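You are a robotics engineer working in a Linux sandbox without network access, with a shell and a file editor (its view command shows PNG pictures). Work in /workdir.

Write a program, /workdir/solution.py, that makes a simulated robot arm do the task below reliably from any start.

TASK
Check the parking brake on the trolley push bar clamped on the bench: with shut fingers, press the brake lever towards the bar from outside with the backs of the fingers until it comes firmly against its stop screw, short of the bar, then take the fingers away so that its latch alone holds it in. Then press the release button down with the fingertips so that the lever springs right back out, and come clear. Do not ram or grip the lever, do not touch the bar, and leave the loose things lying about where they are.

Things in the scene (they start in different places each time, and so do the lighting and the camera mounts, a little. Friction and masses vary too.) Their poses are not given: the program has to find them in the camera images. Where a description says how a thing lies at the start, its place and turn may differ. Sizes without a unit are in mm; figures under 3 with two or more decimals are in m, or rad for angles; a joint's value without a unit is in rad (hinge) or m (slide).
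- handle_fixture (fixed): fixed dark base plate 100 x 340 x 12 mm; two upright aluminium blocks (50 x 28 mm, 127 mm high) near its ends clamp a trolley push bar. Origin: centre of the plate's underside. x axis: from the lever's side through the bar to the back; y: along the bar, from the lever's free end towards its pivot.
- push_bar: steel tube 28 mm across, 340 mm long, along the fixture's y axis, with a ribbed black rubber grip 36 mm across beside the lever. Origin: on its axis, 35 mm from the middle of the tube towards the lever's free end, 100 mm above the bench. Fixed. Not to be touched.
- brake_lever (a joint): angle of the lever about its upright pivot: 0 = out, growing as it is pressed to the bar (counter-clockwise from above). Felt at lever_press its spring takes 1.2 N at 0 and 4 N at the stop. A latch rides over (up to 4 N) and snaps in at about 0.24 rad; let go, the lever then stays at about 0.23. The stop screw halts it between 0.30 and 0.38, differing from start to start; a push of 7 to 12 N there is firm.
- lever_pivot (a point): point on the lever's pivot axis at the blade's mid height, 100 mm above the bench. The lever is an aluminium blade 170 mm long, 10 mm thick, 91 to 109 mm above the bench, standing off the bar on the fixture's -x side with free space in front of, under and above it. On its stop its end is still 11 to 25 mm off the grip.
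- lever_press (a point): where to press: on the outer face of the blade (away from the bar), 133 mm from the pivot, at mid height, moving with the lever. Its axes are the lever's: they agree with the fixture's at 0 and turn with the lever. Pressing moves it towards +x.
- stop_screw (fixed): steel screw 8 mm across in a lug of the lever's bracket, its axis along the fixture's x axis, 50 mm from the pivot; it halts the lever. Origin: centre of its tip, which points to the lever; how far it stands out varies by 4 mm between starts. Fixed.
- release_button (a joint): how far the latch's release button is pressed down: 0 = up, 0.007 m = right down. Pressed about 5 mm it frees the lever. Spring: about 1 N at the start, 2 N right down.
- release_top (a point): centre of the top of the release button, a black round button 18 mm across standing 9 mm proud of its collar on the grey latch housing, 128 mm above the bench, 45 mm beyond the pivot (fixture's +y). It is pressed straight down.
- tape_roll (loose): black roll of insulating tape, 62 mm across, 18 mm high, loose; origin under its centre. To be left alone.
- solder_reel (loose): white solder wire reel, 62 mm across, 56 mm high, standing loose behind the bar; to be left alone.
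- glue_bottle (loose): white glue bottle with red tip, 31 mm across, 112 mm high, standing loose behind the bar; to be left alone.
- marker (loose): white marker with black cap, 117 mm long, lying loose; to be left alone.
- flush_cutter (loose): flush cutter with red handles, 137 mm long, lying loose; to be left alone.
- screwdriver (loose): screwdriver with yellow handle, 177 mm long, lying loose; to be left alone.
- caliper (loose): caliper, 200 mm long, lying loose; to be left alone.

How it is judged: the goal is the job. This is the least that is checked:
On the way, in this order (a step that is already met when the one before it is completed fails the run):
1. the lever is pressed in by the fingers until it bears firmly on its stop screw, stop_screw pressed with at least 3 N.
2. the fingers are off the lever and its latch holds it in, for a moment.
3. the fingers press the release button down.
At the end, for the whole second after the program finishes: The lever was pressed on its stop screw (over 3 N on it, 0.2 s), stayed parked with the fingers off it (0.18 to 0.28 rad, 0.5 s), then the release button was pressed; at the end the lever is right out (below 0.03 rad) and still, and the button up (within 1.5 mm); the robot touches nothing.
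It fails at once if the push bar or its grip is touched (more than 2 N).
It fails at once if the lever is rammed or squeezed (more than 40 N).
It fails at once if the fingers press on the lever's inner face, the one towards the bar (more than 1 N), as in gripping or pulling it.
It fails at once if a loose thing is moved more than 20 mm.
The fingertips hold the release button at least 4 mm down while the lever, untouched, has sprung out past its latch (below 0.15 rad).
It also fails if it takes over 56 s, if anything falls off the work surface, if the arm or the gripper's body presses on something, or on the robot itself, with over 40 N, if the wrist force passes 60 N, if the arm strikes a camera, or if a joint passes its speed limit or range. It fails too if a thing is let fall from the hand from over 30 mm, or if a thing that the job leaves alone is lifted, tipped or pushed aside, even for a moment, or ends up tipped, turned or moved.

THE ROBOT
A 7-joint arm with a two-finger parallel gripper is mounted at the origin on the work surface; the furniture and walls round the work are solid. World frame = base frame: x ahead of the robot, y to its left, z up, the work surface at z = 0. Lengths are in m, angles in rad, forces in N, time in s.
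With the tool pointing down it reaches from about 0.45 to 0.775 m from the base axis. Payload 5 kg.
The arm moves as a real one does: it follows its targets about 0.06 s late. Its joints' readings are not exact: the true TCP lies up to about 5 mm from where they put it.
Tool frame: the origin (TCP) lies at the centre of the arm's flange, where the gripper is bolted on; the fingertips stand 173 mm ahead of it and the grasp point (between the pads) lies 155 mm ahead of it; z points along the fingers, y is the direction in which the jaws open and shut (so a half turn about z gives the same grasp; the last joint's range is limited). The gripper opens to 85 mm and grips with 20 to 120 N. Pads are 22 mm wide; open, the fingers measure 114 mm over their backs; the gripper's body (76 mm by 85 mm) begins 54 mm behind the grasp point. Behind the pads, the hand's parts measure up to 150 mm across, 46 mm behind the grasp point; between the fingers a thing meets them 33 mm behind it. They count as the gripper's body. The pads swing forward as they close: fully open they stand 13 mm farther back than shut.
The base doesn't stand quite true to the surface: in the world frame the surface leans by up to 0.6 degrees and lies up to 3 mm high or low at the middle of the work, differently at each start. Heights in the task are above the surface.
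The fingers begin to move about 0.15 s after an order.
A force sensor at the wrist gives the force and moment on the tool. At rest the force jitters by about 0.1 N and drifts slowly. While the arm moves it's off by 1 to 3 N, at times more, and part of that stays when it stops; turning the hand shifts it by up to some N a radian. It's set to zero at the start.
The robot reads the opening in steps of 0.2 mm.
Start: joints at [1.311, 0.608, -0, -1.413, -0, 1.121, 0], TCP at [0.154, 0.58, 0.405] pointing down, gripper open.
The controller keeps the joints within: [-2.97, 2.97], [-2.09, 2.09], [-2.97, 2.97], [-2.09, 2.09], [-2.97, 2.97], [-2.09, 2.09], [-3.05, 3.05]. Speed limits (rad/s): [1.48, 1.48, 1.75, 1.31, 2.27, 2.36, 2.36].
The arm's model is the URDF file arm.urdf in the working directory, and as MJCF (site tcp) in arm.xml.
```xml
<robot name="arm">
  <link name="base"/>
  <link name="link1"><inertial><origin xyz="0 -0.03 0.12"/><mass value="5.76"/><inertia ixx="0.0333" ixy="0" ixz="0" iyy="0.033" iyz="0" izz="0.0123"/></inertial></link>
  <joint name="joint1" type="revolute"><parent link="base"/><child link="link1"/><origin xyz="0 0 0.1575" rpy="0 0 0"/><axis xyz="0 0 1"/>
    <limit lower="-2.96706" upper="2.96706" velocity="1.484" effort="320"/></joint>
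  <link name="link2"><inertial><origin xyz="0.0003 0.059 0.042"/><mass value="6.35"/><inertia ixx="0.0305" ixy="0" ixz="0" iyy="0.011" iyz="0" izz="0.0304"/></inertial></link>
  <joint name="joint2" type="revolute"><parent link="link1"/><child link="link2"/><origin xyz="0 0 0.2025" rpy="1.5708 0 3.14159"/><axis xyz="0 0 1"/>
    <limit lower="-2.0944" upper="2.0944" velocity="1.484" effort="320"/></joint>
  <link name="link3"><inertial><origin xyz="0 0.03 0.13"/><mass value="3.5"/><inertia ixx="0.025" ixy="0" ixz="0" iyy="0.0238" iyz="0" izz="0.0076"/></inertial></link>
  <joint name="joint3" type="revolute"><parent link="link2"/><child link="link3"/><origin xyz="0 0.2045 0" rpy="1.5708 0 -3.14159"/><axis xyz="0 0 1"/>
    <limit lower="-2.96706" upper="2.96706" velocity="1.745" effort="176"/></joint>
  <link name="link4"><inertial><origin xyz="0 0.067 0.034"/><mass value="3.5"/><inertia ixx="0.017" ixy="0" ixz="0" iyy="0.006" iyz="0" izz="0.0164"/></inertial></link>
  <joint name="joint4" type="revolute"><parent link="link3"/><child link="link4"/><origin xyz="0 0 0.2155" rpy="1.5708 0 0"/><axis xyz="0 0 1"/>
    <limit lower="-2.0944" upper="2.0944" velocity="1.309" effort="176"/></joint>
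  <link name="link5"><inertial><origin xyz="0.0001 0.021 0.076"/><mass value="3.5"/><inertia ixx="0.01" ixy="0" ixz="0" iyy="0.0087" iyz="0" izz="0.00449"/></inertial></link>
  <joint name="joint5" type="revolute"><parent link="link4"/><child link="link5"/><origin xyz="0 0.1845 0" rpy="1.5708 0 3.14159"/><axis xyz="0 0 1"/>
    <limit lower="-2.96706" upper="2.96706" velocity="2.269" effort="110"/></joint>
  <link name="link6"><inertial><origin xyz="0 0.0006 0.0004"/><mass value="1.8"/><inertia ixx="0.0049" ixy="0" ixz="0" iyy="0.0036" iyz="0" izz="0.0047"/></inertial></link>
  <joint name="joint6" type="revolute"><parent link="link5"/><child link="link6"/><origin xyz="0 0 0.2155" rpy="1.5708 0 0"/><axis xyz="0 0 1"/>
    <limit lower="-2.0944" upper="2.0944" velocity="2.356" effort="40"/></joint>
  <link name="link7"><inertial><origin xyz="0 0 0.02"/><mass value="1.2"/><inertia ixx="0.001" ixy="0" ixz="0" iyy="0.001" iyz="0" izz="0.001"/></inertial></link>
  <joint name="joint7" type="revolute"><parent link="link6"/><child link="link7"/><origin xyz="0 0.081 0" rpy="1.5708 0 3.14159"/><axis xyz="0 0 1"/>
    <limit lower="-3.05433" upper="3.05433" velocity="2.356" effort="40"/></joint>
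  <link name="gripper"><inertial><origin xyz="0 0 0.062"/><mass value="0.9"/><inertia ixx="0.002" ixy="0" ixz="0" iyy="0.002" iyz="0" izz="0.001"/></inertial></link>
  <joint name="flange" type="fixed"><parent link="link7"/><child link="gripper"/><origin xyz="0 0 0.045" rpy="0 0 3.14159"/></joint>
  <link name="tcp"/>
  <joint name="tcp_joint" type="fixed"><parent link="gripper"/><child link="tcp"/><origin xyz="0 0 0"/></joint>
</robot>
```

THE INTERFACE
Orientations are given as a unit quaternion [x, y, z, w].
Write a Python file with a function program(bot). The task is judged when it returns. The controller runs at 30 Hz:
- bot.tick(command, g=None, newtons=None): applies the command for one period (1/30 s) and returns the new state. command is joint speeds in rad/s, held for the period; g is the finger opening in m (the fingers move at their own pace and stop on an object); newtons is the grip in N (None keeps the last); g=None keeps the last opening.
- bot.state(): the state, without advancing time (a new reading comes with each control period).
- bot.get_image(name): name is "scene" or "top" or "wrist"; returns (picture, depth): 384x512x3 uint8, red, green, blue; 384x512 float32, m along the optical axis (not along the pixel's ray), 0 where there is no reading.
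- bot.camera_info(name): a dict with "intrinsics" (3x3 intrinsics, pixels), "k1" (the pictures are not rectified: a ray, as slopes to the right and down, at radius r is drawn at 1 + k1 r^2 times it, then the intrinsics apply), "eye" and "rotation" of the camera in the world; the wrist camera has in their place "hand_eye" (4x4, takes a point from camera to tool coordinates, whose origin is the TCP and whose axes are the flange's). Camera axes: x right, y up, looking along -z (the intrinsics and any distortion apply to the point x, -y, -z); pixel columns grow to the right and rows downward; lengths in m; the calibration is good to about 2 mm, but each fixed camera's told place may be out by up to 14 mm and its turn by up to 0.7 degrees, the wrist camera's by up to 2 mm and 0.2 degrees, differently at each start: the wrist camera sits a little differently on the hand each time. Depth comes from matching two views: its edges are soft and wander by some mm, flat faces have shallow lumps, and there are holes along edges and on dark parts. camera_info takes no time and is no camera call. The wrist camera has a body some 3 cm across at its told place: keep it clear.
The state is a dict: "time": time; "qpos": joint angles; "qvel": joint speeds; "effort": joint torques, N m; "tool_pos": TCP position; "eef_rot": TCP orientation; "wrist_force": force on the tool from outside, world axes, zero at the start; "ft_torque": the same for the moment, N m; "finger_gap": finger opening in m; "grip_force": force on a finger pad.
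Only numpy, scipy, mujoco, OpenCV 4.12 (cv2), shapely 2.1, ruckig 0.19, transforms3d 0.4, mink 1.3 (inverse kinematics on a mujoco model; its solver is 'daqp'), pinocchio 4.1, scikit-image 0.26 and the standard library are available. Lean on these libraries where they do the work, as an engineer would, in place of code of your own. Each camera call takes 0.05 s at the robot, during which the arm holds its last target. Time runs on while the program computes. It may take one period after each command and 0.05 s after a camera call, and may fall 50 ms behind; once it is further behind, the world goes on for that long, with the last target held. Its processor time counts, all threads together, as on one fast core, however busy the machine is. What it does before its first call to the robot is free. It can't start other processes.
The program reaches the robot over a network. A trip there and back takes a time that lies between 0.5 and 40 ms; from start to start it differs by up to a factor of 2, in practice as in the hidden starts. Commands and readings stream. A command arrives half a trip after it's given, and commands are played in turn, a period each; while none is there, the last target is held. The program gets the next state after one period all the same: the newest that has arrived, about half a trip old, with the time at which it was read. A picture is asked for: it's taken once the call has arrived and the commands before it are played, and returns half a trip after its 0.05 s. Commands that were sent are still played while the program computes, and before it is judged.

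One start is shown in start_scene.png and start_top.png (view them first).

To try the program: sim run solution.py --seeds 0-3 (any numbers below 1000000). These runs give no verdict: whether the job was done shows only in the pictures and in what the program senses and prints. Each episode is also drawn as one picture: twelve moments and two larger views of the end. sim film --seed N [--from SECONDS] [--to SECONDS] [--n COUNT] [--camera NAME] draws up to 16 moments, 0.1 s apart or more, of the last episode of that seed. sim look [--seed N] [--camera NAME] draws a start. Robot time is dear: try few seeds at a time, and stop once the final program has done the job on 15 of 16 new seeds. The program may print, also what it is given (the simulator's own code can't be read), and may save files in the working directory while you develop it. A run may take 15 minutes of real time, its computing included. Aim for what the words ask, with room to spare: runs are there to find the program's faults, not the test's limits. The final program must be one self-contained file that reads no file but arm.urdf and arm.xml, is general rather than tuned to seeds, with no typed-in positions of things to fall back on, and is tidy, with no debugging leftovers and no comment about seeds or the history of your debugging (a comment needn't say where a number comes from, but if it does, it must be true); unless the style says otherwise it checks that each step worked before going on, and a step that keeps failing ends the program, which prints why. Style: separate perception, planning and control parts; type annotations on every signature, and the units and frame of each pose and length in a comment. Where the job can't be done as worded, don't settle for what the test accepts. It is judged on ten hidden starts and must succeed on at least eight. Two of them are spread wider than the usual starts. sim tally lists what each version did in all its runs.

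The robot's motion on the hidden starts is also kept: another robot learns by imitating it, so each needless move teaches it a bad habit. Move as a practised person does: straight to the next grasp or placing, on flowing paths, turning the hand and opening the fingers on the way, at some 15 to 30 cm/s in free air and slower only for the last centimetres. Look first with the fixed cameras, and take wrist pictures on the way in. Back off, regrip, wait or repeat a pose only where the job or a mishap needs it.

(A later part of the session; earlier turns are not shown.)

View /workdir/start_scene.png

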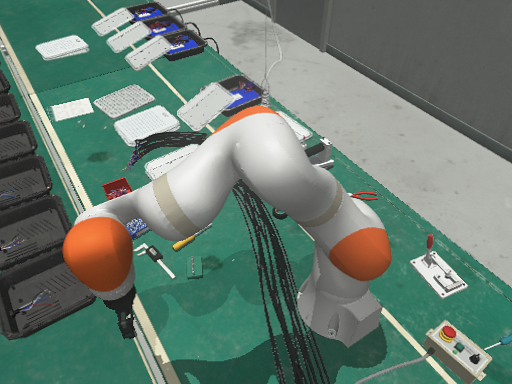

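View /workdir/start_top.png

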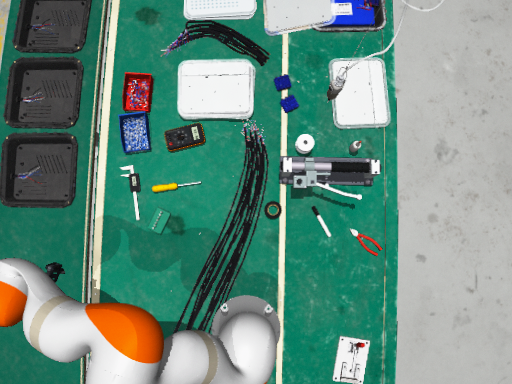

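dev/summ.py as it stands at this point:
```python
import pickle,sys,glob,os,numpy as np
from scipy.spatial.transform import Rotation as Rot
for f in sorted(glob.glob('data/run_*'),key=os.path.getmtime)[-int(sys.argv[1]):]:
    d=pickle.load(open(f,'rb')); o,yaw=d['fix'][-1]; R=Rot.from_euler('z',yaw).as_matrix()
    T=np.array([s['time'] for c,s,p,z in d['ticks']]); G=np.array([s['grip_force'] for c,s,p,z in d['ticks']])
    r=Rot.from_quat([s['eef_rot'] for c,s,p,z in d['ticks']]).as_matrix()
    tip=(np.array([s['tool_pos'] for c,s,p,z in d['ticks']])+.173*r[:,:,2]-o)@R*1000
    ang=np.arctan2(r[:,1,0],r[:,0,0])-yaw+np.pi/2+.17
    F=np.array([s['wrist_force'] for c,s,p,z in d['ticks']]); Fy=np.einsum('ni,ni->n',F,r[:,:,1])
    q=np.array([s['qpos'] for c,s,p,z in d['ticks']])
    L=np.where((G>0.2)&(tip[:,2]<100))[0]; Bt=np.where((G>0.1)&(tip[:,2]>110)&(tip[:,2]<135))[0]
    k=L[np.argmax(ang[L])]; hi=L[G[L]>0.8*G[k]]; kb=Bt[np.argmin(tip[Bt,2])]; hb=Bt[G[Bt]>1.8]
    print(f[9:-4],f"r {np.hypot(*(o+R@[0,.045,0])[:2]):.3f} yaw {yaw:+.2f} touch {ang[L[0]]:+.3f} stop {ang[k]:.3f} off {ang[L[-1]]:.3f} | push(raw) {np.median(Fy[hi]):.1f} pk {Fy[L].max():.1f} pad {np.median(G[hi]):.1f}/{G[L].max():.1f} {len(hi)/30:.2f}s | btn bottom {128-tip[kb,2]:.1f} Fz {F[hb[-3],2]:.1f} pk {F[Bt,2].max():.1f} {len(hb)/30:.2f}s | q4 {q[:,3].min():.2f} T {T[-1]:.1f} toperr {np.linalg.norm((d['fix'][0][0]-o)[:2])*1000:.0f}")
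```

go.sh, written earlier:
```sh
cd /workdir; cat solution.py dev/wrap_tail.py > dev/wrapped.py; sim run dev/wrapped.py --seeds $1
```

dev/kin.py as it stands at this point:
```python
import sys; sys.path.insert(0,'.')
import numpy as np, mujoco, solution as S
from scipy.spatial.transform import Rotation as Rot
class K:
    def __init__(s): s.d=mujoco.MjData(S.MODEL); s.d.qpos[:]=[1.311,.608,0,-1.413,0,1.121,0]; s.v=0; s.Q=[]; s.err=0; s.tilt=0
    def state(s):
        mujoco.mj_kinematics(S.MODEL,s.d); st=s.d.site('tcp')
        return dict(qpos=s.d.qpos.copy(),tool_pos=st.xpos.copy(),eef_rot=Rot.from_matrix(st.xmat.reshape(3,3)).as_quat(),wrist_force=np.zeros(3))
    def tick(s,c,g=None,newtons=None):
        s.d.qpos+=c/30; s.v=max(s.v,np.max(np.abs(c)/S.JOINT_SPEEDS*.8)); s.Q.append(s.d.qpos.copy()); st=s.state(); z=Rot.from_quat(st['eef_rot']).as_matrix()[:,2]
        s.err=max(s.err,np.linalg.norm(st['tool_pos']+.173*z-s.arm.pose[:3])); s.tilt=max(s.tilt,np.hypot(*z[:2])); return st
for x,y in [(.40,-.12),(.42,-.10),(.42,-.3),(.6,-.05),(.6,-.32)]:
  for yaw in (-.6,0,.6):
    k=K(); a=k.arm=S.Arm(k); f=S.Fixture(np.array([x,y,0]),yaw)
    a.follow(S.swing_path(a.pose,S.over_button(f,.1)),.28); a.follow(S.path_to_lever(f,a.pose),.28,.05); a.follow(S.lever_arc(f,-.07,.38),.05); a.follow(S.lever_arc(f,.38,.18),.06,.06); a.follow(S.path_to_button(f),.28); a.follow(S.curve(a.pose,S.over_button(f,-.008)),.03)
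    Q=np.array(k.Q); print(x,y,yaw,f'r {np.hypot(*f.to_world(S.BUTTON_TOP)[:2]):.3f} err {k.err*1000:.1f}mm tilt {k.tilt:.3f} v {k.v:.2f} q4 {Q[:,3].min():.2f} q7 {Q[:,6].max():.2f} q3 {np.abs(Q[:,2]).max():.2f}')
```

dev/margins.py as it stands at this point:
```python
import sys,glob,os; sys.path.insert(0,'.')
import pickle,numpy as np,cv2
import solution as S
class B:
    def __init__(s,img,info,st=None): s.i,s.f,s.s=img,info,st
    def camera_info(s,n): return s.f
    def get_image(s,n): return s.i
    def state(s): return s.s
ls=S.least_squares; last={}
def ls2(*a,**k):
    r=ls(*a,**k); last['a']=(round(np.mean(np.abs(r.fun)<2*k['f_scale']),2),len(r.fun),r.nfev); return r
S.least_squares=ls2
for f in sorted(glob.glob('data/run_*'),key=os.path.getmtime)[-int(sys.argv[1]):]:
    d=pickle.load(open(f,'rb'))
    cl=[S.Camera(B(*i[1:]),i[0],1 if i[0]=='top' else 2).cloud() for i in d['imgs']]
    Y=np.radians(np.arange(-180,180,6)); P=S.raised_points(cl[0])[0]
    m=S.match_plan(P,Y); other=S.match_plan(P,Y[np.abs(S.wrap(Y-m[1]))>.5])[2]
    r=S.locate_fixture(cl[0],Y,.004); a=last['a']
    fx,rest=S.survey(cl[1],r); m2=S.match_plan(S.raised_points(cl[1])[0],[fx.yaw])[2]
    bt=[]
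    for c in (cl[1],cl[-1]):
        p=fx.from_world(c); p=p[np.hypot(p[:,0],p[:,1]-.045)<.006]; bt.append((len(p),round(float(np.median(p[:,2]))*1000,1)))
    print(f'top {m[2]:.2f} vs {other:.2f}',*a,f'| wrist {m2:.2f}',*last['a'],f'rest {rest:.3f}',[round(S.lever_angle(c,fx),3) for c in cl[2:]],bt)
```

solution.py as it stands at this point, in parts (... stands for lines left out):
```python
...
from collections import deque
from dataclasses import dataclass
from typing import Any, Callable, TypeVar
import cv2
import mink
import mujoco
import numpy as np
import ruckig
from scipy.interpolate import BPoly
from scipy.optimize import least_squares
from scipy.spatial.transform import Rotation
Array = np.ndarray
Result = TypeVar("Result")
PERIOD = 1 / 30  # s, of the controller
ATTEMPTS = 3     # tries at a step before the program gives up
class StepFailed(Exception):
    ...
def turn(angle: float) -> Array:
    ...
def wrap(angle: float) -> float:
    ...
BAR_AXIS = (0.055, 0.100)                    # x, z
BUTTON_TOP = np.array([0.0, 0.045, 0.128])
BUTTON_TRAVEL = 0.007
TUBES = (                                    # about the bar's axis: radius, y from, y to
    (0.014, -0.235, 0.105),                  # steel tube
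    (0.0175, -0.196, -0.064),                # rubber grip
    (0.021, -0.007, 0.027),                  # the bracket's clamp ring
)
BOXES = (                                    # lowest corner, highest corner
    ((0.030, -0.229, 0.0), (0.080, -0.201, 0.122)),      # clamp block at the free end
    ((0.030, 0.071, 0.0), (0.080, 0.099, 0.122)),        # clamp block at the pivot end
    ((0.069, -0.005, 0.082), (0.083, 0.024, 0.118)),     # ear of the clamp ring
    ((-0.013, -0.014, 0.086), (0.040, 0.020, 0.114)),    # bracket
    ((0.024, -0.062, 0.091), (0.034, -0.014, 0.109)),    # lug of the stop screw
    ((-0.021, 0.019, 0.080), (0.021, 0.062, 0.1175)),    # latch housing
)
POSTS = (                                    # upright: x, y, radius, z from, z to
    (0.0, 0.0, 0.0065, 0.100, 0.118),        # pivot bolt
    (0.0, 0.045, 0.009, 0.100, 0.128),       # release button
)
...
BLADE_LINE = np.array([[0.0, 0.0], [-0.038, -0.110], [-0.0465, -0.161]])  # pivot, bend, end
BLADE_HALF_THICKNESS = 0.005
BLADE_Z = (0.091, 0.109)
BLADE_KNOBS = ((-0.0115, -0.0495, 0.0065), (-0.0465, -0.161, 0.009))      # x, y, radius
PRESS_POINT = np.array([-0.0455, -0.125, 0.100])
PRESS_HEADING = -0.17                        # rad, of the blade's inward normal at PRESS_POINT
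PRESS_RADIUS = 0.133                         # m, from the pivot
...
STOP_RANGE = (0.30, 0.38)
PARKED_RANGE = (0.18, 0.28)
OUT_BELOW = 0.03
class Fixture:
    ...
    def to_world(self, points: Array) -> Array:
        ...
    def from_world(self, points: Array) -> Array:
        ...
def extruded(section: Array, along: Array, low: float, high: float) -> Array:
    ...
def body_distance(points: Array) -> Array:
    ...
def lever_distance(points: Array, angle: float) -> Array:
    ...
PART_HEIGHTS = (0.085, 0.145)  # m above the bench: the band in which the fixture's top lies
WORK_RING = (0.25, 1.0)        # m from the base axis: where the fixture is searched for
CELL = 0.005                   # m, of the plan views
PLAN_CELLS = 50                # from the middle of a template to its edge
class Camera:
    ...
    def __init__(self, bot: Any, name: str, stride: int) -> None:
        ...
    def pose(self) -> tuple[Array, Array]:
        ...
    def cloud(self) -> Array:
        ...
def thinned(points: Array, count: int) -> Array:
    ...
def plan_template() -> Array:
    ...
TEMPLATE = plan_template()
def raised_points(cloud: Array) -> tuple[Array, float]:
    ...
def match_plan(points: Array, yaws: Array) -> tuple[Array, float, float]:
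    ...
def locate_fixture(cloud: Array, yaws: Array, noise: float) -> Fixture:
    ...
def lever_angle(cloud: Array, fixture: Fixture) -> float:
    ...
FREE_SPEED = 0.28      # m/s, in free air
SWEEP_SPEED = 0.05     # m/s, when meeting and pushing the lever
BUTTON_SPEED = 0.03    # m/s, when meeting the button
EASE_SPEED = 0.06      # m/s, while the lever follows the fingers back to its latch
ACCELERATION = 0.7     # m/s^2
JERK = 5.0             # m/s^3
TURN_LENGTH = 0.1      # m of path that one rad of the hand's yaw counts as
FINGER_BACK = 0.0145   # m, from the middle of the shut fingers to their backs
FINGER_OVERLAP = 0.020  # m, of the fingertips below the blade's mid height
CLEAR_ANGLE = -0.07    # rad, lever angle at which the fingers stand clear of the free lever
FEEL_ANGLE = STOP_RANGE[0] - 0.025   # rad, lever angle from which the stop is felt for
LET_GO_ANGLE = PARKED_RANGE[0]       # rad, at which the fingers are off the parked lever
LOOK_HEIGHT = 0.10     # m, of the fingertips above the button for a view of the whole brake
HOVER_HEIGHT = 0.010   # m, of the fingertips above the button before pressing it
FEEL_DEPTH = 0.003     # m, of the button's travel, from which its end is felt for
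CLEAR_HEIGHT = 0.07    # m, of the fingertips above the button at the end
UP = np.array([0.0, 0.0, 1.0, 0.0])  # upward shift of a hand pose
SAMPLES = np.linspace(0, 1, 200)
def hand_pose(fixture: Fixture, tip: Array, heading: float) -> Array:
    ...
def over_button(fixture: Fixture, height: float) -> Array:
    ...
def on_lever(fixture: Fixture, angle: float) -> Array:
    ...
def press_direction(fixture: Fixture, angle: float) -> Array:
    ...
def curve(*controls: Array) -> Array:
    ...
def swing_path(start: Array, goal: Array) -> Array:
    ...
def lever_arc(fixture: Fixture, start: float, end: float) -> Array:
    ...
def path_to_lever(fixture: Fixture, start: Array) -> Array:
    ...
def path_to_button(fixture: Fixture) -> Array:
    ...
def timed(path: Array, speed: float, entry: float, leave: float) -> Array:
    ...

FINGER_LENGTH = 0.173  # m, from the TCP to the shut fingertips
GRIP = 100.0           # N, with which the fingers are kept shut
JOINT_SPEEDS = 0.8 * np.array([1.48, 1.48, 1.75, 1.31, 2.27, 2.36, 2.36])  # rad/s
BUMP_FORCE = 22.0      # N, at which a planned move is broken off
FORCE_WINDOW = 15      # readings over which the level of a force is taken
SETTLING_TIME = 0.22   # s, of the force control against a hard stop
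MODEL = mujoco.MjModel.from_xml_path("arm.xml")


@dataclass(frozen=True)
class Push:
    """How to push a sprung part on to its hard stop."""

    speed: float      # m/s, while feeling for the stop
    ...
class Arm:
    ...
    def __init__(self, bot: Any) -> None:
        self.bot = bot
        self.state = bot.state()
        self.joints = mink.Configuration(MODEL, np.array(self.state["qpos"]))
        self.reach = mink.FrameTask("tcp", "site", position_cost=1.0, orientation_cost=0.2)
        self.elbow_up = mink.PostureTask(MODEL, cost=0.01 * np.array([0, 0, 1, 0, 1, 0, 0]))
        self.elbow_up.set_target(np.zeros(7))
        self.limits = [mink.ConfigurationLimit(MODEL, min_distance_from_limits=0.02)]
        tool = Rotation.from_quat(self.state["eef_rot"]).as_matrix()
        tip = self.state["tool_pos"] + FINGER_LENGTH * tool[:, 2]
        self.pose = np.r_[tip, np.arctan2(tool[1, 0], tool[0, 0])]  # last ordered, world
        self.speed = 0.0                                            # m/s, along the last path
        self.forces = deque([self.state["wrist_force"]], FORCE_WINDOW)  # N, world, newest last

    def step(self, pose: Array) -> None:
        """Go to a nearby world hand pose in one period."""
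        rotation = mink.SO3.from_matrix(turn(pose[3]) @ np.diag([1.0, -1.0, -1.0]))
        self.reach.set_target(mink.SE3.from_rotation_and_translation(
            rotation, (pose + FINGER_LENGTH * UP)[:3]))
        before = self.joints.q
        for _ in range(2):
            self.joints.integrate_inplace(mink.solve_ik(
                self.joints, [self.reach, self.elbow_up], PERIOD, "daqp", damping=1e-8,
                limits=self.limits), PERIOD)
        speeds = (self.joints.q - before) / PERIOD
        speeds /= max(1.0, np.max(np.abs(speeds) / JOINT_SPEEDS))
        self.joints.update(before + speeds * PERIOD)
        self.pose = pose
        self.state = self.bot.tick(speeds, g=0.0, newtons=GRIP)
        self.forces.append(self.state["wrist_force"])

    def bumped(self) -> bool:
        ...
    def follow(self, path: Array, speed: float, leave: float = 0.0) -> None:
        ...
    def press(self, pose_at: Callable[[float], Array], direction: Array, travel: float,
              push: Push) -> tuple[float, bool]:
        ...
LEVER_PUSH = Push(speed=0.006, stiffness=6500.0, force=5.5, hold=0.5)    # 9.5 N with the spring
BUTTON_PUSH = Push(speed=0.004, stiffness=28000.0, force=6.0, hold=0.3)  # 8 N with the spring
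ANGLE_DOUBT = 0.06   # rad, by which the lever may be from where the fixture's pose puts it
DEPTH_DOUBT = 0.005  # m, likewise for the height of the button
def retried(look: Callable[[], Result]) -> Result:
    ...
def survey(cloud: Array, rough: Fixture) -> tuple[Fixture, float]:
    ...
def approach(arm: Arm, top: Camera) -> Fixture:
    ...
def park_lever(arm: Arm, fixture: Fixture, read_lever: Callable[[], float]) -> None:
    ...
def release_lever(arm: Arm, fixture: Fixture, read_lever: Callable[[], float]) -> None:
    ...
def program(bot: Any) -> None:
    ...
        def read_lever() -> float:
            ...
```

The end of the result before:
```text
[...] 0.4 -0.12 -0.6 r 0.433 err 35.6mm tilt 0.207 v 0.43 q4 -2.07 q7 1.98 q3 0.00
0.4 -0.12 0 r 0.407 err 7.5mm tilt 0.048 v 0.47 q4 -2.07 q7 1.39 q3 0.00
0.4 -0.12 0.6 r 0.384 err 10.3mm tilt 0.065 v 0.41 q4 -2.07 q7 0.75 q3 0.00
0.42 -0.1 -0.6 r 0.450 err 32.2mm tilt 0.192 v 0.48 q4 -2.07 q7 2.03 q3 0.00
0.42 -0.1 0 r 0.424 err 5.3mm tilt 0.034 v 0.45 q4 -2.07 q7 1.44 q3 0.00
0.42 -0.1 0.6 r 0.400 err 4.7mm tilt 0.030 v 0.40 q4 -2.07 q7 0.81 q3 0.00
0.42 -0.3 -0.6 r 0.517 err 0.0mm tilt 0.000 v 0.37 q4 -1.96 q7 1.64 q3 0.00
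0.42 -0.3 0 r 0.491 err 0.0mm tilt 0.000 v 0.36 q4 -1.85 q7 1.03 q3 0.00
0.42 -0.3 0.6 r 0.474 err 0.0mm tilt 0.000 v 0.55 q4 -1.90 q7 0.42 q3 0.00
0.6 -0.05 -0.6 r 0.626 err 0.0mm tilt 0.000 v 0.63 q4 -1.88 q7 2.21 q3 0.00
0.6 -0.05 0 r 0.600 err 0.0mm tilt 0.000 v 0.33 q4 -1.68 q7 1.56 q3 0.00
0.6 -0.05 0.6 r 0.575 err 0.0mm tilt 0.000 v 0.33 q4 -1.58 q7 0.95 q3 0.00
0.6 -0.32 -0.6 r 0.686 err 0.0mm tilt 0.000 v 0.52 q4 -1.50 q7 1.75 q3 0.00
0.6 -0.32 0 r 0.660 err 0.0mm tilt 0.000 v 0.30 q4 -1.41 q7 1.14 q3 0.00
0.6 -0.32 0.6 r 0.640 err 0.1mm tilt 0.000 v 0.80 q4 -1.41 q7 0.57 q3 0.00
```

```bash
cd /workdir; python - <<'E'
s=open('solution.py').read()
def rep(a,b):
    global s
    assert s.count(a)==1,a
    s=s.replace(a,b)
rep('''MODEL = mujoco.MjModel.from_xml_path("arm.xml")
''','''

def arm_model() -> mujoco.MjModel:
    """The arm's model with a site "tip" at the shut fingertips, with the tool's axes."""
    spec = mujoco.MjSpec.from_file("arm.xml")
    spec.body("gripper").add_site(name="tip", pos=[0.0, 0.0, FINGER_LENGTH])
    return spec.compile()


MODEL = arm_model()
''')
a=s.index('        self.reach = mink'); b=s.index('    def step(')
s=s[:a]+'''        # Place counts for more than turn: near the base the hand leans once the elbow is folded.
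        self.reach = mink.FrameTask("tip", "site", position_cost=1.0, orientation_cost=0.02)
        self.elbow_up = mink.PostureTask(MODEL, cost=0.002 * np.array([0, 0, 1, 0, 1, 0, 0]))
        self.elbow_up.set_target(np.zeros(7))
        self.limits = [mink.ConfigurationLimit(MODEL, gain=0.2, min_distance_from_limits=0.035)]
        tip = self.joints.get_transform_frame_to_world("tip", "site")
        # The hand pose last ordered (world), and the speed (m/s) at which the last path ended.
        self.pose = np.r_[tip.translation(), tip.rotation().compute_yaw_radians()]
        self.speed = 0.0
        self.forces = deque([self.state["wrist_force"]], FORCE_WINDOW)  # N, world, newest last

'''+s[b:]
rep('''mink.SE3.from_rotation_and_translation(
            rotation, (pose + FINGER_LENGTH * UP)[:3]))''','''mink.SE3.from_rotation_and_translation(rotation, pose[:3]))''')
rep("damping=1e-8","damping=1e-9")
open('solution.py','w').write(s)
E
sed -i 's/\[(.40,-.12),(.42,-.10),/[(.455,-.08),(.42,-.10),(.467,-.112),/; s/(-.6,0,.6)/(-.45,0,.45)/' dev/kin.py; python dev/kin.py
sed -i 's/p\[np.hypot(p\[:,0\],p\[:,1\]-.045)<.006\]/p[(np.hypot(p[:,0],p[:,1]-.045)<.006)\&(p[:,2]<.14)]/' dev/margins.py
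bash dev/go.sh 5-7;  python dev/summ.py 3; python dev/margins.py 3
```

```text
0.455 -0.08 -0.45 r 0.476 err 0.3mm tilt 0.184 v 0.45 q4 -2.06 q7 1.94 q3 0.00
0.455 -0.08 0 r 0.456 err 0.0mm tilt 0.001 v 0.42 q4 -2.06 q7 1.49 q3 0.00
0.455 -0.08 0.45 r 0.437 err 0.0mm tilt 0.000 v 0.39 q4 -2.01 q7 1.03 q3 0.00
0.42 -0.1 -0.45 r 0.444 err 0.4mm tilt 0.260 v 0.43 q4 -2.06 q7 1.89 q3 0.00
0.42 -0.1 0 r 0.424 err 0.1mm tilt 0.069 v 0.45 q4 -2.06 q7 1.44 q3 0.00
0.42 -0.1 0.45 r 0.405 err 0.1mm tilt 0.046 v 0.40 q4 -2.06 q7 0.97 q3 0.00
0.467 -0.112 -0.45 r 0.492 err 0.1mm tilt 0.101 v 0.43 q4 -2.06 q7 1.87 q3 0.00
0.467 -0.112 0 r 0.472 err 0.0mm tilt 0.000 v 0.41 q4 -1.99 q7 1.43 q3 0.00
0.467 -0.112 0.45 r 0.453 err 0.0mm tilt 0.000 v 0.37 q4 -1.96 q7 0.96 q3 0.00
0.42 -0.3 -0.45 r 0.510 err 0.0mm tilt 0.000 v 0.38 q4 -1.91 q7 1.49 q3 0.00
0.42 -0.3 0 r 0.491 err 0.0mm tilt 0.000 v 0.36 q4 -1.85 q7 1.03 q3 0.00
0.42 -0.3 0.45 r 0.477 err 0.0mm tilt 0.000 v 0.48 q4 -1.89 q7 0.55 q3 0.00
0.6 -0.05 -0.45 r 0.620 err 0.0mm tilt 0.000 v 0.57 q4 -1.84 q7 2.03 q3 0.00
0.6 -0.05 0 r 0.600 err 0.0mm tilt 0.000 v 0.33 q4 -1.68 q7 1.56 q3 0.00
0.6 -0.05 0.45 r 0.581 err 0.0mm tilt 0.000 v 0.31 q4 -1.56 q7 1.10 q3 0.00
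0.6 -0.32 -0.45 r 0.680 err 0.0mm tilt 0.000 v 0.42 q4 -1.44 q7 1.60 q3 0.00
0.6 -0.32 0 r 0.660 err 0.0mm tilt 0.000 v 0.30 q4 -1.41 q7 1.14 q3 0.00
0.6 -0.32 0.45 r 0.644 err 0.0mm tilt 0.000 v 0.66 q4 -1.41 q7 0.70 q3 0.00
seed 5: ran (13.76 s, 0.11 s of it while the program computed)
  peaks (forces smoothed over 0.04 s; joint_speed as a share of its limit): {'wrist_N': 10.31, 'joint_speed': 0.36}
  printed:
    [ 0.4613 -0.2142 -0.0163] 0.062
    [ 0.4664 -0.2115 -0.0022] 0.09
    lever pressed to 0.31 rad, firm on its stop; let go, it stands at 0.23 rad
    button pressed 6.1 mm, right down; the lever stands at 0.00 rad
    brake checked
seed 6: ran (16.31 s, 0.17 s of it while the program computed)
  peaks (forces smoothed over 0.04 s; joint_speed as a share of its limit): {'wrist_N': 11.48, 'joint_speed': 0.39}
  printed:
    [ 0.4763 -0.1332  0.0048] -0.212
    [ 0.4778 -0.1229  0.0049] -0.2
    lever pressed to 0.38 rad, firm on its stop; let go, it stands at 0.23 rad
    button pressed 8.7 mm, right down; the lever stands at 0.00 rad
    brake checked
seed 7: ran (13.96 s, 0.09 s of it while the program computed)
  peaks (forces smoothed over 0.04 s; joint_speed as a share of its limit): {'wrist_N': 12.48, 'joint_speed': 0.38}
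  printed:
    [ 0.4369 -0.1902 -0.0016] 0.287
    [ 0.434  -0.1831  0.0012] 0.28
    lever pressed to 0.30 rad, firm on its stop; let go, it stands at 0.23 rad
    button pressed 7.3 mm, right down; the lever stands at -0.01 rad
    brake checked
seed 5 drawn, picture: /workdir/pics/film_10_5.png
seed 6 drawn, picture: /workdir/pics/film_10_6.png
seed 7 drawn, picture: /workdir/pics/film_10_7.png
3 run
0.4613_-0.2142 r 0.491 yaw +0.09 touch -0.008 stop 0.306 off 0.225 | push(raw) 8.5 pk 8.7 pad 4.5/4.5 0.67s | btn bottom 6.0 Fz 8.3 pk 10.6 0.57s | q4 -1.85 T 12.4 toperr 6
0.4369_-0.1902 r 0.444 yaw +0.28 touch -0.021 stop 0.301 off 0.215 | push(raw) 9.4 pk 9.5 pad 4.5/4.5 0.63s | btn bottom 7.3 Fz 7.9 pk 12.9 0.70s | q4 -1.99 T 12.6 toperr 8
0.4763_-0.1332 r 0.493 yaw -0.20 touch -0.003 stop 0.384 off 0.220 | push(raw) 9.9 pk 10.4 pad 4.7/5.1 0.63s | btn bottom 8.7 Fz 7.8 pk 11.8 0.70s | q4 -2.01 T 14.9 toperr 10
top 0.70 vs 0.32 0.99 950 6 | wrist 0.65 0.98 1215 5 rest -0.010 [0.215, -0.01] [(33, 128.5), (43, 128.6)]
top 0.69 vs 0.34 0.99 953 7 | wrist 0.65 0.98 1122 5 rest -0.005 [0.22, -0.01] [(39, 128.7), (43, 128.6)]
top 0.77 vs 0.41 0.99 987 6 | wrist 0.67 0.98 1098 6 rest -0.005 [0.22, -0.005] [(35, 128.5), (36, 128.5)]
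```

```bash
cd /workdir; sim film --seed 5 --from 10.2 --to 11.7 --n 16 --camera wrist; python - <<'E'
import pickle,numpy as np
from scipy.spatial.transform import Rotation as Rot
d=pickle.load(open('data/run_0.4613_-0.2142.pkl','rb')); o,yaw=d['fix'][-1]
T=np.array([s['time'] for c,s,p,z in d['ticks']]);P=np.array([s['tool_pos'] for c,s,p,z in d['ticks']])
v=np.linalg.norm(np.diff(P,axis=0),axis=1)/np.maximum(np.diff(T),1e-3)
print(' '.join(f'{t:.1f}:{x*100:.0f}' for t,x in list(zip(T,v))[::3]))
print([(round(t,2),round((0.128+.173+o[2]-p[2])*1000,1)) for t,p in zip(T,P) if 10.1<t<11.8][::3])
print([round(i[3]['time'],2) for i in d['imgs']], np.sort(np.diff(T))[-5:])
E
```

```text
picture: /workdir/pics/part_1_5.png
0.2:0 0.3:2 0.4:8 0.5:15 0.6:21 0.7:26 0.8:27 0.9:27 1.0:27 1.1:27 1.2:27 1.3:27 1.4:27 1.5:27 1.6:27 1.7:27 1.8:27 1.9:27 2.0:27 2.1:27 2.2:27 2.3:27 2.4:27 2.5:27 2.6:27 2.7:27 2.8:27 2.9:27 3.0:27 3.1:27 3.2:27 3.3:27 3.4:27 3.5:27 3.6:26 3.7:25 3.8:20 3.9:14 4.0:7 4.1:2 4.3:0 4.4:4 4.5:10 4.6:17 4.7:24 4.8:27 4.9:28 5.0:28 5.1:28 5.2:27 5.3:21 5.4:15 5.5:8 5.6:5 5.7:4 5.8:4 5.9:4 6.0:4 6.1:4 6.2:4 6.3:4 6.4:4 6.5:4 6.6:4 6.7:4 6.8:1 6.9:1 7.0:1 7.1:1 7.2:1 7.3:1 7.4:1 7.5:0 7.6:0 7.7:0 7.8:0 7.9:0 8.0:0 8.1:0 8.2:3 8.3:5 8.4:5 8.5:5 8.6:7 8.7:12 8.8:19 8.9:26 9.0:28 9.1:28 9.2:28 9.3:28 9.4:24 9.5:17 9.6:10 9.7:3 9.8:0 9.9:2 10.0:3 10.1:3 10.2:3 10.3:2 10.4:0 10.5:0 10.6:0 10.7:0 10.8:0 10.9:0 11.0:0 11.1:0 11.2:0 11.3:0 11.4:0 11.5:0 11.6:0 11.7:2 11.8:9 11.9:16 12.0:19 12.1:17 12.2:10 12.3:3
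[(np.float64(10.12), np.float64(-4.1)), (np.float64(10.22), np.float64(-1.0)), (np.float64(10.32), np.float64(1.8)), (np.float64(10.42), np.float64(3.0)), (np.float64(10.52), np.float64(3.4)), (np.float64(10.62), np.float64(3.8)), (np.float64(10.72), np.float64(4.2)), (np.float64(10.82), np.float64(4.6)), (np.float64(10.92), np.float64(5.0)), (np.float64(11.02), np.float64(5.4)), (np.float64(11.12), np.float64(5.8)), (np.float64(11.22), np.float64(6.0)), (np.float64(11.32), np.float64(6.0)), (np.float64(11.42), np.float64(6.0)), (np.float64(11.52), np.float64(6.0)), (np.float64(11.62), np.float64(6.0)), (np.float64(11.72), np.float64(5.6))]
[0.06, 4.2, 9.79, 12.46] [0.0334 0.0334 0.0334 0.0917 0.1   ]
```

View /workdir/pics/part_1_5.png

```bash
cd /workdir; sed -n '100,480p' solution.py; awk 'length>100' solution.py; python -m pyflakes solution.py 2>&1 | head
```

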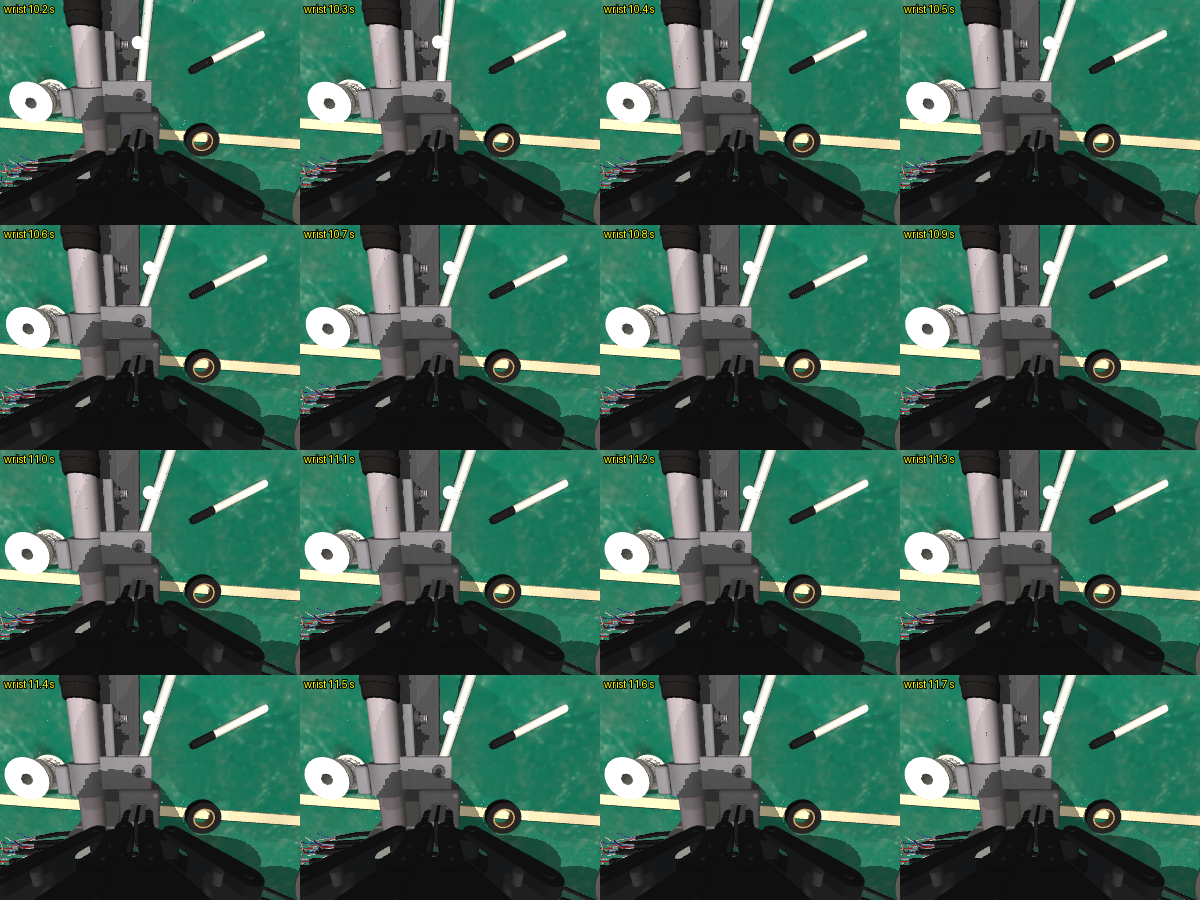

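```text
        return points @ turn(self.yaw).T + self.origin

    def from_world(self, points: Array) -> Array:
        """Points (m) from the world to the fixture frame."""
        return (points - self.origin) @ turn(self.yaw)


def extruded(section: Array, along: Array, low: float, high: float) -> Array:
    """Signed distance (m) to a prism, from that to its cross-section and the place along it."""
    ends = np.maximum(low - along, along - high)
    outside = np.hypot(np.maximum(section, 0), np.maximum(ends, 0))
    return outside + np.minimum(np.maximum(section, ends), 0)


def body_distance(points: Array) -> Array:
    """Signed distance (m) from Nx3 points (m, fixture frame) to the fixed parts."""
    x, y, z = np.ascontiguousarray(points.T)
    off_axis = np.hypot(x - BAR_AXIS[0], z - BAR_AXIS[1])
    parts = [extruded(off_axis - radius, y, y0, y1) for radius, y0, y1 in TUBES]
    parts += [extruded(np.hypot(x - px, y - py) - radius, z, z0, z1)
              for px, py, radius, z0, z1 in POSTS]
    parts += [extruded(extruded(np.maximum(x0 - x, x - x1), y, y0, y1), z, z0, z1)
              for (x0, y0, z0), (x1, y1, z1) in BOXES]
    return np.min(parts, axis=0)


def lever_distance(points: Array, angle: float) -> Array:
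    """Signed distance (m) from Nx3 points (m, fixture frame) to the lever at `angle` (rad)."""
    local = points @ turn(angle)
    plan = local[:, :2]
    parts = [np.hypot(*(plan - (x, y)).T) - radius for x, y, radius in BLADE_KNOBS]
    for start, span in zip(BLADE_LINE, np.diff(BLADE_LINE, axis=0)):
        share = np.clip((plan - start) @ span / (span @ span), 0, 1)
        parts.append(np.hypot(*(plan - start - np.outer(share, span)).T) - BLADE_HALF_THICKNESS)
    return extruded(np.min(parts, axis=0), local[:, 2], *BLADE_Z)


# ======================================================================================
# Perception
# ======================================================================================

PART_HEIGHTS = (0.085, 0.145)  # m above the bench: the band in which the fixture's top lies
WORK_RING = (0.25, 1.0)        # m from the base axis: where the fixture is searched for
CELL = 0.005                   # m, of the plan views
PLAN_CELLS = 50                # from the middle of a template to its edge


class Camera:
    """A depth camera that gives point clouds in the world frame."""

    def __init__(self, bot: Any, name: str, stride: int) -> None:
        """Only every `stride`-th row and column of a picture is used."""
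        self.bot, self.name, self.stride = bot, name, stride
        self.info = bot.camera_info(name)
        rows, columns = np.mgrid[0:384:stride, 0:512:stride]
        pixels = np.stack([columns, rows], axis=-1).reshape(-1, 1, 2).astype(float)
        distortion = np.array([self.info["k1"], 0.0, 0.0, 0.0])
        slopes = cv2.undistortPoints(pixels, self.info["intrinsics"], distortion)[:, 0]
        # Each pixel's point at 1 m depth, camera frame.
        self.rays = np.c_[slopes[:, 0], -slopes[:, 1], -np.ones(len(slopes))]

    def pose(self) -> tuple[Array, Array]:
        """The camera's rotation (3x3) and place (m) in the world."""
        if "hand_eye" not in self.info:
            return Rotation.from_quat(self.info["rotation"]).as_matrix(), self.info["eye"]
        state, mount = self.bot.state(), self.info["hand_eye"]
        tool = Rotation.from_quat(state["eef_rot"]).as_matrix()
        return tool @ mount[:3, :3], tool @ mount[:3, 3] + state["tool_pos"]

    def cloud(self) -> Array:
        """Take a picture: Nx3 points (m, world), without holes and smeared edges."""
        _, depth = self.bot.get_image(self.name)
        rotation, eye = self.pose()
        relief = cv2.morphologyEx(depth, cv2.MORPH_GRADIENT, np.ones((3, 3), np.uint8))
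        depth, relief = (a[::self.stride, ::self.stride].ravel() for a in (depth, relief))
        sound = (depth > 0) & (relief < 0.03 * depth)
        return (self.rays[sound] * depth[sound, None]) @ rotation.T + eye


def thinned(points: Array, count: int) -> Array:
    """At most about `count` of the points, evenly picked."""
    return points[::max(1, round(len(points) / count))]


def plan_template() -> Array:
    """The fixed parts seen from above, fixture frame: 1 on them, -1 in the free space round."""
    ticks = np.arange(-PLAN_CELLS, PLAN_CELLS + 1) * CELL
    x, y = np.meshgrid(ticks, ticks)
    points = np.c_[x.ravel(), y.ravel(), np.full(x.size, BAR_AXIS[1])]
    distance = body_distance(points)
    free = (distance > CELL) & (distance < 0.04) & (lever_distance(points, 0.0) > 2 * CELL)
    return ((distance < 0).astype(np.float32) - free).reshape(x.shape)


TEMPLATE = plan_template()


def raised_points(cloud: Array) -> tuple[Array, float]:
    """The points (m, world) at the height of the fixture's top, and the bench's z under them."""
    reach = np.hypot(cloud[:, 0], cloud[:, 1])
    cloud = cloud[(reach > WORK_RING[0]) & (reach < WORK_RING[1])]
    bench = thinned(cloud[np.abs(cloud[:, 2]) < 0.04], 2000)
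    if len(bench) < 100:
        raise StepFailed("the bench is not in view")
    for tolerance in (0.015, 0.008, 0.005):
        design = np.c_[bench[:, :2], np.ones(len(bench))]
        plane = np.linalg.lstsq(design, bench[:, 2], rcond=None)[0]
        misfit = design @ plane - bench[:, 2]
        bench = bench[np.abs(misfit - np.median(misfit)) < tolerance]
    level = cloud[:, :2] @ plane[:2] + plane[2]
    height = cloud[:, 2] - level
    raised = (height > PART_HEIGHTS[0]) & (height < PART_HEIGHTS[1])
    if raised.sum() < 100:
        raise StepFailed("nothing as tall as the fixture is in view")
    return cloud[raised], float(np.median(level[raised]))


def match_plan(points: Array, yaws: Array) -> tuple[Array, float, float]:
    """Best match of the template to points (m, world) among `yaws` (rad).

    Returns the fixture's x, y (m, world), its yaw, and the share of the template found.
    """
    corner = points[:, :2].min(axis=0) - 0.05
    cells = np.rint((points[:, :2] - corner) / CELL).astype(int)
    plan = np.zeros(cells.max(axis=0)[::-1] + 10, np.float32)
    plan[cells[:, 1], cells[:, 0]] = 1
    matches = []
    for yaw in yaws:
        warp = cv2.getRotationMatrix2D((PLAN_CELLS, PLAN_CELLS), -np.degrees(yaw), 1.0)
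        kernel = cv2.warpAffine(TEMPLATE, warp, TEMPLATE.shape)
        _, score, _, cell = cv2.minMaxLoc(
            cv2.filter2D(plan, -1, kernel, borderType=cv2.BORDER_CONSTANT))
        matches.append((score, cell, yaw))
    score, cell, yaw = max(matches)
    return corner + CELL * np.array(cell), float(yaw), score / np.sum(TEMPLATE > 0)


def locate_fixture(cloud: Array, yaws: Array, noise: float) -> Fixture:
    """Find the fixture in a cloud (m, world) whose depth is good to `noise` (m).

    A match in plan view at each of `yaws` (rad) starts a fit of its shape to the points.
    """
    points, bench_z = raised_points(cloud)
    place, yaw, found = match_plan(points, yaws)
    if found < 0.25:
        raise StepFailed(f"only {found:.0%} of the fixture's outline was found")
    start = Fixture(np.r_[place, bench_z], yaw)
    points = thinned(points, 4000)
    points = thinned(points[body_distance(start.from_world(points)) < 0.015], 1200)
    fit = least_squares(
        lambda p: body_distance(Fixture(p[:3], p[3]).from_world(points)),
        np.r_[start.origin, yaw], x_scale=[1, 1, 1, 10], loss="soft_l1", f_scale=noise,
        ftol=1e-3, max_nfev=15)
    agreeing = np.mean(np.abs(fit.fun) < 2 * noise)
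    if agreeing < 0.7:
        raise StepFailed(f"only {agreeing:.0%} of the points agree with the fixture's shape")
    return Fixture(fit.x[:3], float(fit.x[3]))


def lever_angle(cloud: Array, fixture: Fixture) -> float:
    """The lever's angle (rad), from the top of its blade in a cloud (m, world)."""
    points = fixture.from_world(cloud)
    x, y, z = points.T
    points = thinned(points[(np.abs(z - BLADE_Z[1]) < 0.005) & (y < -0.025) & (y > -0.18)
                            & (x > -0.07) & (x < 0.014)], 400)
    points[:, 2] = np.mean(BLADE_Z)
    angles = np.arange(-0.1, 0.45, 0.005)
    depths = np.array([np.maximum(-lever_distance(points, angle), 0) for angle in angles])
    best = np.argmax(depths.sum(axis=1))
    if np.count_nonzero(depths[best]) < max(20, len(points) / 2):
        raise StepFailed("the lever's blade was not seen")
    return float(angles[best])


# ======================================================================================
# Planning
# ======================================================================================

FREE_SPEED = 0.28      # m/s, in free air
SWEEP_SPEED = 0.05     # m/s, when meeting and pushing the lever
BUTTON_SPEED = 0.03    # m/s, when meeting the button
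EASE_SPEED = 0.06      # m/s, while the lever follows the fingers back to its latch
ACCELERATION = 0.7     # m/s^2
JERK = 5.0             # m/s^3
TURN_LENGTH = 0.1      # m of path that one rad of the hand's yaw counts as

FINGER_BACK = 0.0145   # m, from the middle of the shut fingers to their backs
FINGER_OVERLAP = 0.020  # m, of the fingertips below the blade's mid height
CLEAR_ANGLE = -0.07    # rad, lever angle at which the fingers stand clear of the free lever
FEEL_ANGLE = STOP_RANGE[0] - 0.025   # rad, lever angle from which the stop is felt for
LET_GO_ANGLE = PARKED_RANGE[0]       # rad, at which the fingers are off the parked lever
LOOK_HEIGHT = 0.10     # m, of the fingertips above the button for a view of the whole brake
HOVER_HEIGHT = 0.010   # m, of the fingertips above the button before pressing it
FEEL_DEPTH = 0.003     # m, of the button's travel, from which its end is felt for
CLEAR_HEIGHT = 0.07    # m, of the fingertips above the button at the end

UP = np.array([0.0, 0.0, 1.0, 0.0])  # upward shift of a hand pose
SAMPLES = np.linspace(0, 1, 200)


def hand_pose(fixture: Fixture, tip: Array, heading: float) -> Array:
    """World hand pose with the fingertips at `tip` (m, fixture frame).

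    The fingers' backs face along `heading` (rad, fixture frame), and the wrist camera is on the
    side of the lever's free end. Whole turns are counted from the fixture's bearing, which keeps
    the last joint in its range.
    """
    bearing = np.arctan2(fixture.origin[1], fixture.origin[0])
    yaw = bearing + wrap(fixture.yaw - np.pi / 2 - bearing) + heading
    return np.r_[fixture.to_world(tip), yaw]


def over_button(fixture: Fixture, height: float) -> Array:
    """World hand pose with the fingertips `height` (m) above the button's top."""
    return hand_pose(fixture, BUTTON_TOP, 0.0) + height * UP


def on_lever(fixture: Fixture, angle: float) -> Array:
    """World hand pose with the fingers' backs flat on the lever at `angle` (rad)."""
    tip = PRESS_POINT - turn(PRESS_HEADING) @ (FINGER_BACK, 0.0, FINGER_OVERLAP)
    return hand_pose(fixture, turn(angle) @ tip, angle + PRESS_HEADING)


def press_direction(fixture: Fixture, angle: float) -> Array:
    """Unit vector (world) into the blade's outer face with the lever at `angle` (rad)."""
    return turn(fixture.yaw + angle + PRESS_HEADING)[:, 0]


def curve(*controls: Array) -> Array:
    """Path of world hand poses along the Bezier curve with these control poses."""
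    return BPoly(np.array(controls)[:, None], [0, 1])(SAMPLES)


def swing_path(start: Array, goal: Array) -> Array:
    """Path between two world hand poses that swings round the robot's base."""
    ends = [(np.hypot(x, y), np.arctan2(y, x), z, yaw) for x, y, z, yaw in (start, goal)]
    reach, bearing, z, yaw = np.linspace(*ends, len(SAMPLES)).T
    return np.c_[reach * np.cos(bearing), reach * np.sin(bearing), z, yaw]


def lever_arc(fixture: Fixture, start: float, end: float) -> Array:
    """Path of world hand poses that goes with the lever between two angles (rad)."""
    return np.array([on_lever(fixture, angle) for angle in np.linspace(start, end, 20)])


def path_to_lever(fixture: Fixture, start: Array) -> Array:
    """From a world hand pose above the brake, down outside the lever and in towards it."""
    goal = on_lever(fixture, CLEAR_ANGLE)
    outside = goal - np.r_[0.02 * press_direction(fixture, CLEAR_ANGLE), 0.0]
    return curve(start, outside + 0.09 * UP, outside, goal)


def path_to_button(fixture: Fixture) -> Array:
    """From just off the parked lever, out, up and over the bracket to just above the button."""
    start, goal = on_lever(fixture, LET_GO_ANGLE), over_button(fixture, HOVER_HEIGHT)
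    outside = start - np.r_[0.02 * press_direction(fixture, LET_GO_ANGLE), 0.0]
    return curve(start, outside, outside + 0.09 * UP, goal + 0.045 * UP, goal)


def timed(path: Array, speed: float, entry: float, leave: float) -> Array:
    """A path's hand poses, one per period, at up to `speed` from `entry` to `leave` (m/s)."""
    steps = np.linalg.norm(np.diff(path, axis=0) * (1, 1, 1, TURN_LENGTH), axis=1)
    lengths = np.r_[0.0, np.cumsum(steps)]
    move = ruckig.InputParameter(1)
    move.current_position, move.target_position = [0.0], [lengths[-1]]
    move.current_velocity, move.target_velocity = [entry], [leave]
    move.max_velocity, move.max_acceleration, move.max_jerk = [speed], [ACCELERATION], [JERK]
    profile = ruckig.Trajectory(1)
    ruckig.Ruckig(1).calculate(move, profile)
    times = np.linspace(0, profile.duration, max(1, round(profile.duration / PERIOD)) + 1)[1:]
    along = [profile.at_time(time)[0][0] for time in times]
    return np.column_stack([np.interp(along, lengths, column) for column in path.T])


# ======================================================================================
# Control
# ======================================================================================

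FINGER_LENGTH = 0.173  # m, from the TCP to the shut fingertips
GRIP = 100.0           # N, with which the fingers are kept shut
JOINT_SPEEDS = 0.8 * np.array([1.48, 1.48, 1.75, 1.31, 2.27, 2.36, 2.36])  # rad/s
BUMP_FORCE = 22.0      # N, at which a planned move is broken off
FORCE_WINDOW = 15      # readings over which the level of a force is taken
SETTLING_TIME = 0.22   # s, of the force control against a hard stop


def arm_model() -> mujoco.MjModel:
    """The arm's model with a site "tip" at the shut fingertips, with the tool's axes."""
    spec = mujoco.MjSpec.from_file("arm.xml")
    spec.body("gripper").add_site(name="tip", pos=[0.0, 0.0, FINGER_LENGTH])
    return spec.compile()


MODEL = arm_model()


@dataclass(frozen=True)
class Push:
    """How to push a sprung part on to its hard stop."""

    speed: float      # m/s, while feeling for the stop
    stiffness: float  # N/m, of the arm and fingers against the stop
    force: float      # N, on top of what the part's spring takes
    hold: float       # s, for which that force is kept up


class Arm:
    """Moves the hand through world hand poses, with the fingers shut, and feels for forces."""

    def __init__(self, bot: Any) -> None:
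        self.bot = bot
        self.state = bot.state()
        self.joints = mink.Configuration(MODEL, np.array(self.state["qpos"]))
        # Place counts for more than turn: near the base the hand leans once the elbow is folded.
        self.reach = mink.FrameTask("tip", "site", position_cost=1.0, orientation_cost=0.02)
        self.elbow_up = mink.PostureTask(MODEL, cost=0.002 * np.array([0, 0, 1, 0, 1, 0, 0]))
        self.elbow_up.set_target(np.zeros(7))
        self.limits = [mink.ConfigurationLimit(MODEL, gain=0.2, min_distance_from_limits=0.035)]
        tip = self.joints.get_transform_frame_to_world("tip", "site")
        # The hand pose last ordered (world), and the speed (m/s) at which the last path ended.
        self.pose = np.r_[tip.translation(), tip.rotation().compute_yaw_radians()]
        self.speed = 0.0
        self.forces = deque([self.state["wrist_force"]], FORCE_WINDOW)  # N, world, newest last

    def step(self, pose: Array) -> None:
        """Go to a nearby world hand pose in one period."""
        rotation = mink.SO3.from_matrix(turn(pose[3]) @ np.diag([1.0, -1.0, -1.0]))
        self.reach.set_target(mink.SE3.from_rotation_and_translation(rotation, pose[:3]))
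        before = self.joints.q
        for _ in range(2):
            self.joints.integrate_inplace(mink.solve_ik(
                self.joints, [self.reach, self.elbow_up], PERIOD, "daqp", damping=1e-9,
                limits=self.limits), PERIOD)
        speeds = (self.joints.q - before) / PERIOD
        speeds /= max(1.0, np.max(np.abs(speeds) / JOINT_SPEEDS))
        self.joints.update(before + speeds * PERIOD)
        self.pose = pose
        self.state = self.bot.tick(speeds, g=0.0, newtons=GRIP)
        self.forces.append(self.state["wrist_force"])

    def bumped(self) -> bool:
        """Whether the hand bears on something harder than the job ever needs."""
        return bool(np.linalg.norm(self.forces[-1]) > BUMP_FORCE)

    def follow(self, path: Array, speed: float, leave: float = 0.0) -> None:
        """Run along a path of world hand poses at up to `speed`, ending at `leave` (m/s)."""
        poses = timed(path, speed, self.speed, leave)
        for index, pose in enumerate(poses):
            self.step(pose)
            if self.bumped():
                for earlier in poses[index::-1][:10]:
                    self.step(earlier)
                raise StepFailed(f"the hand met something at {np.round(pose[:3], 3)} m")
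        self.speed = leave

    def press(self, pose_at: Callable[[float], Array], direction: Array, travel: float,
              push: Push) -> tuple[float, bool]:
        """Creep on to a hard stop within `travel` (m) and bear on it.

        `pose_at` gives the world hand pose after a distance (m) and `direction` is the push's
        unit vector (world). The force is counted from its level just before the stop, which
        takes out both the spring and the sensor's offset.
        Returns the distance gone (m), and whether the force was reached and held.
        """
        gone, held, self.speed = 0.0, 0.0, 0.0
        before_stop = deque(-np.array(self.forces) @ direction, FORCE_WINDOW)  # N
        for _ in range(round((travel / push.speed + push.hold + 2.0) / PERIOD)):
            force = -self.forces[-1] @ direction
            share = (force - np.median(before_stop)) / push.force
            held = held + PERIOD if 0.7 < share < 1.3 else 0.0
            if held >= push.hold or gone >= travel:
                break
            if share < 0.7:
                before_stop.append(force)
            if self.bumped():
                speed = -push.speed
            elif share < 0.4:
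                speed = push.speed
            else:
                speed = (1 - share) * push.force / (push.stiffness * SETTLING_TIME)
            gone += speed * PERIOD
```

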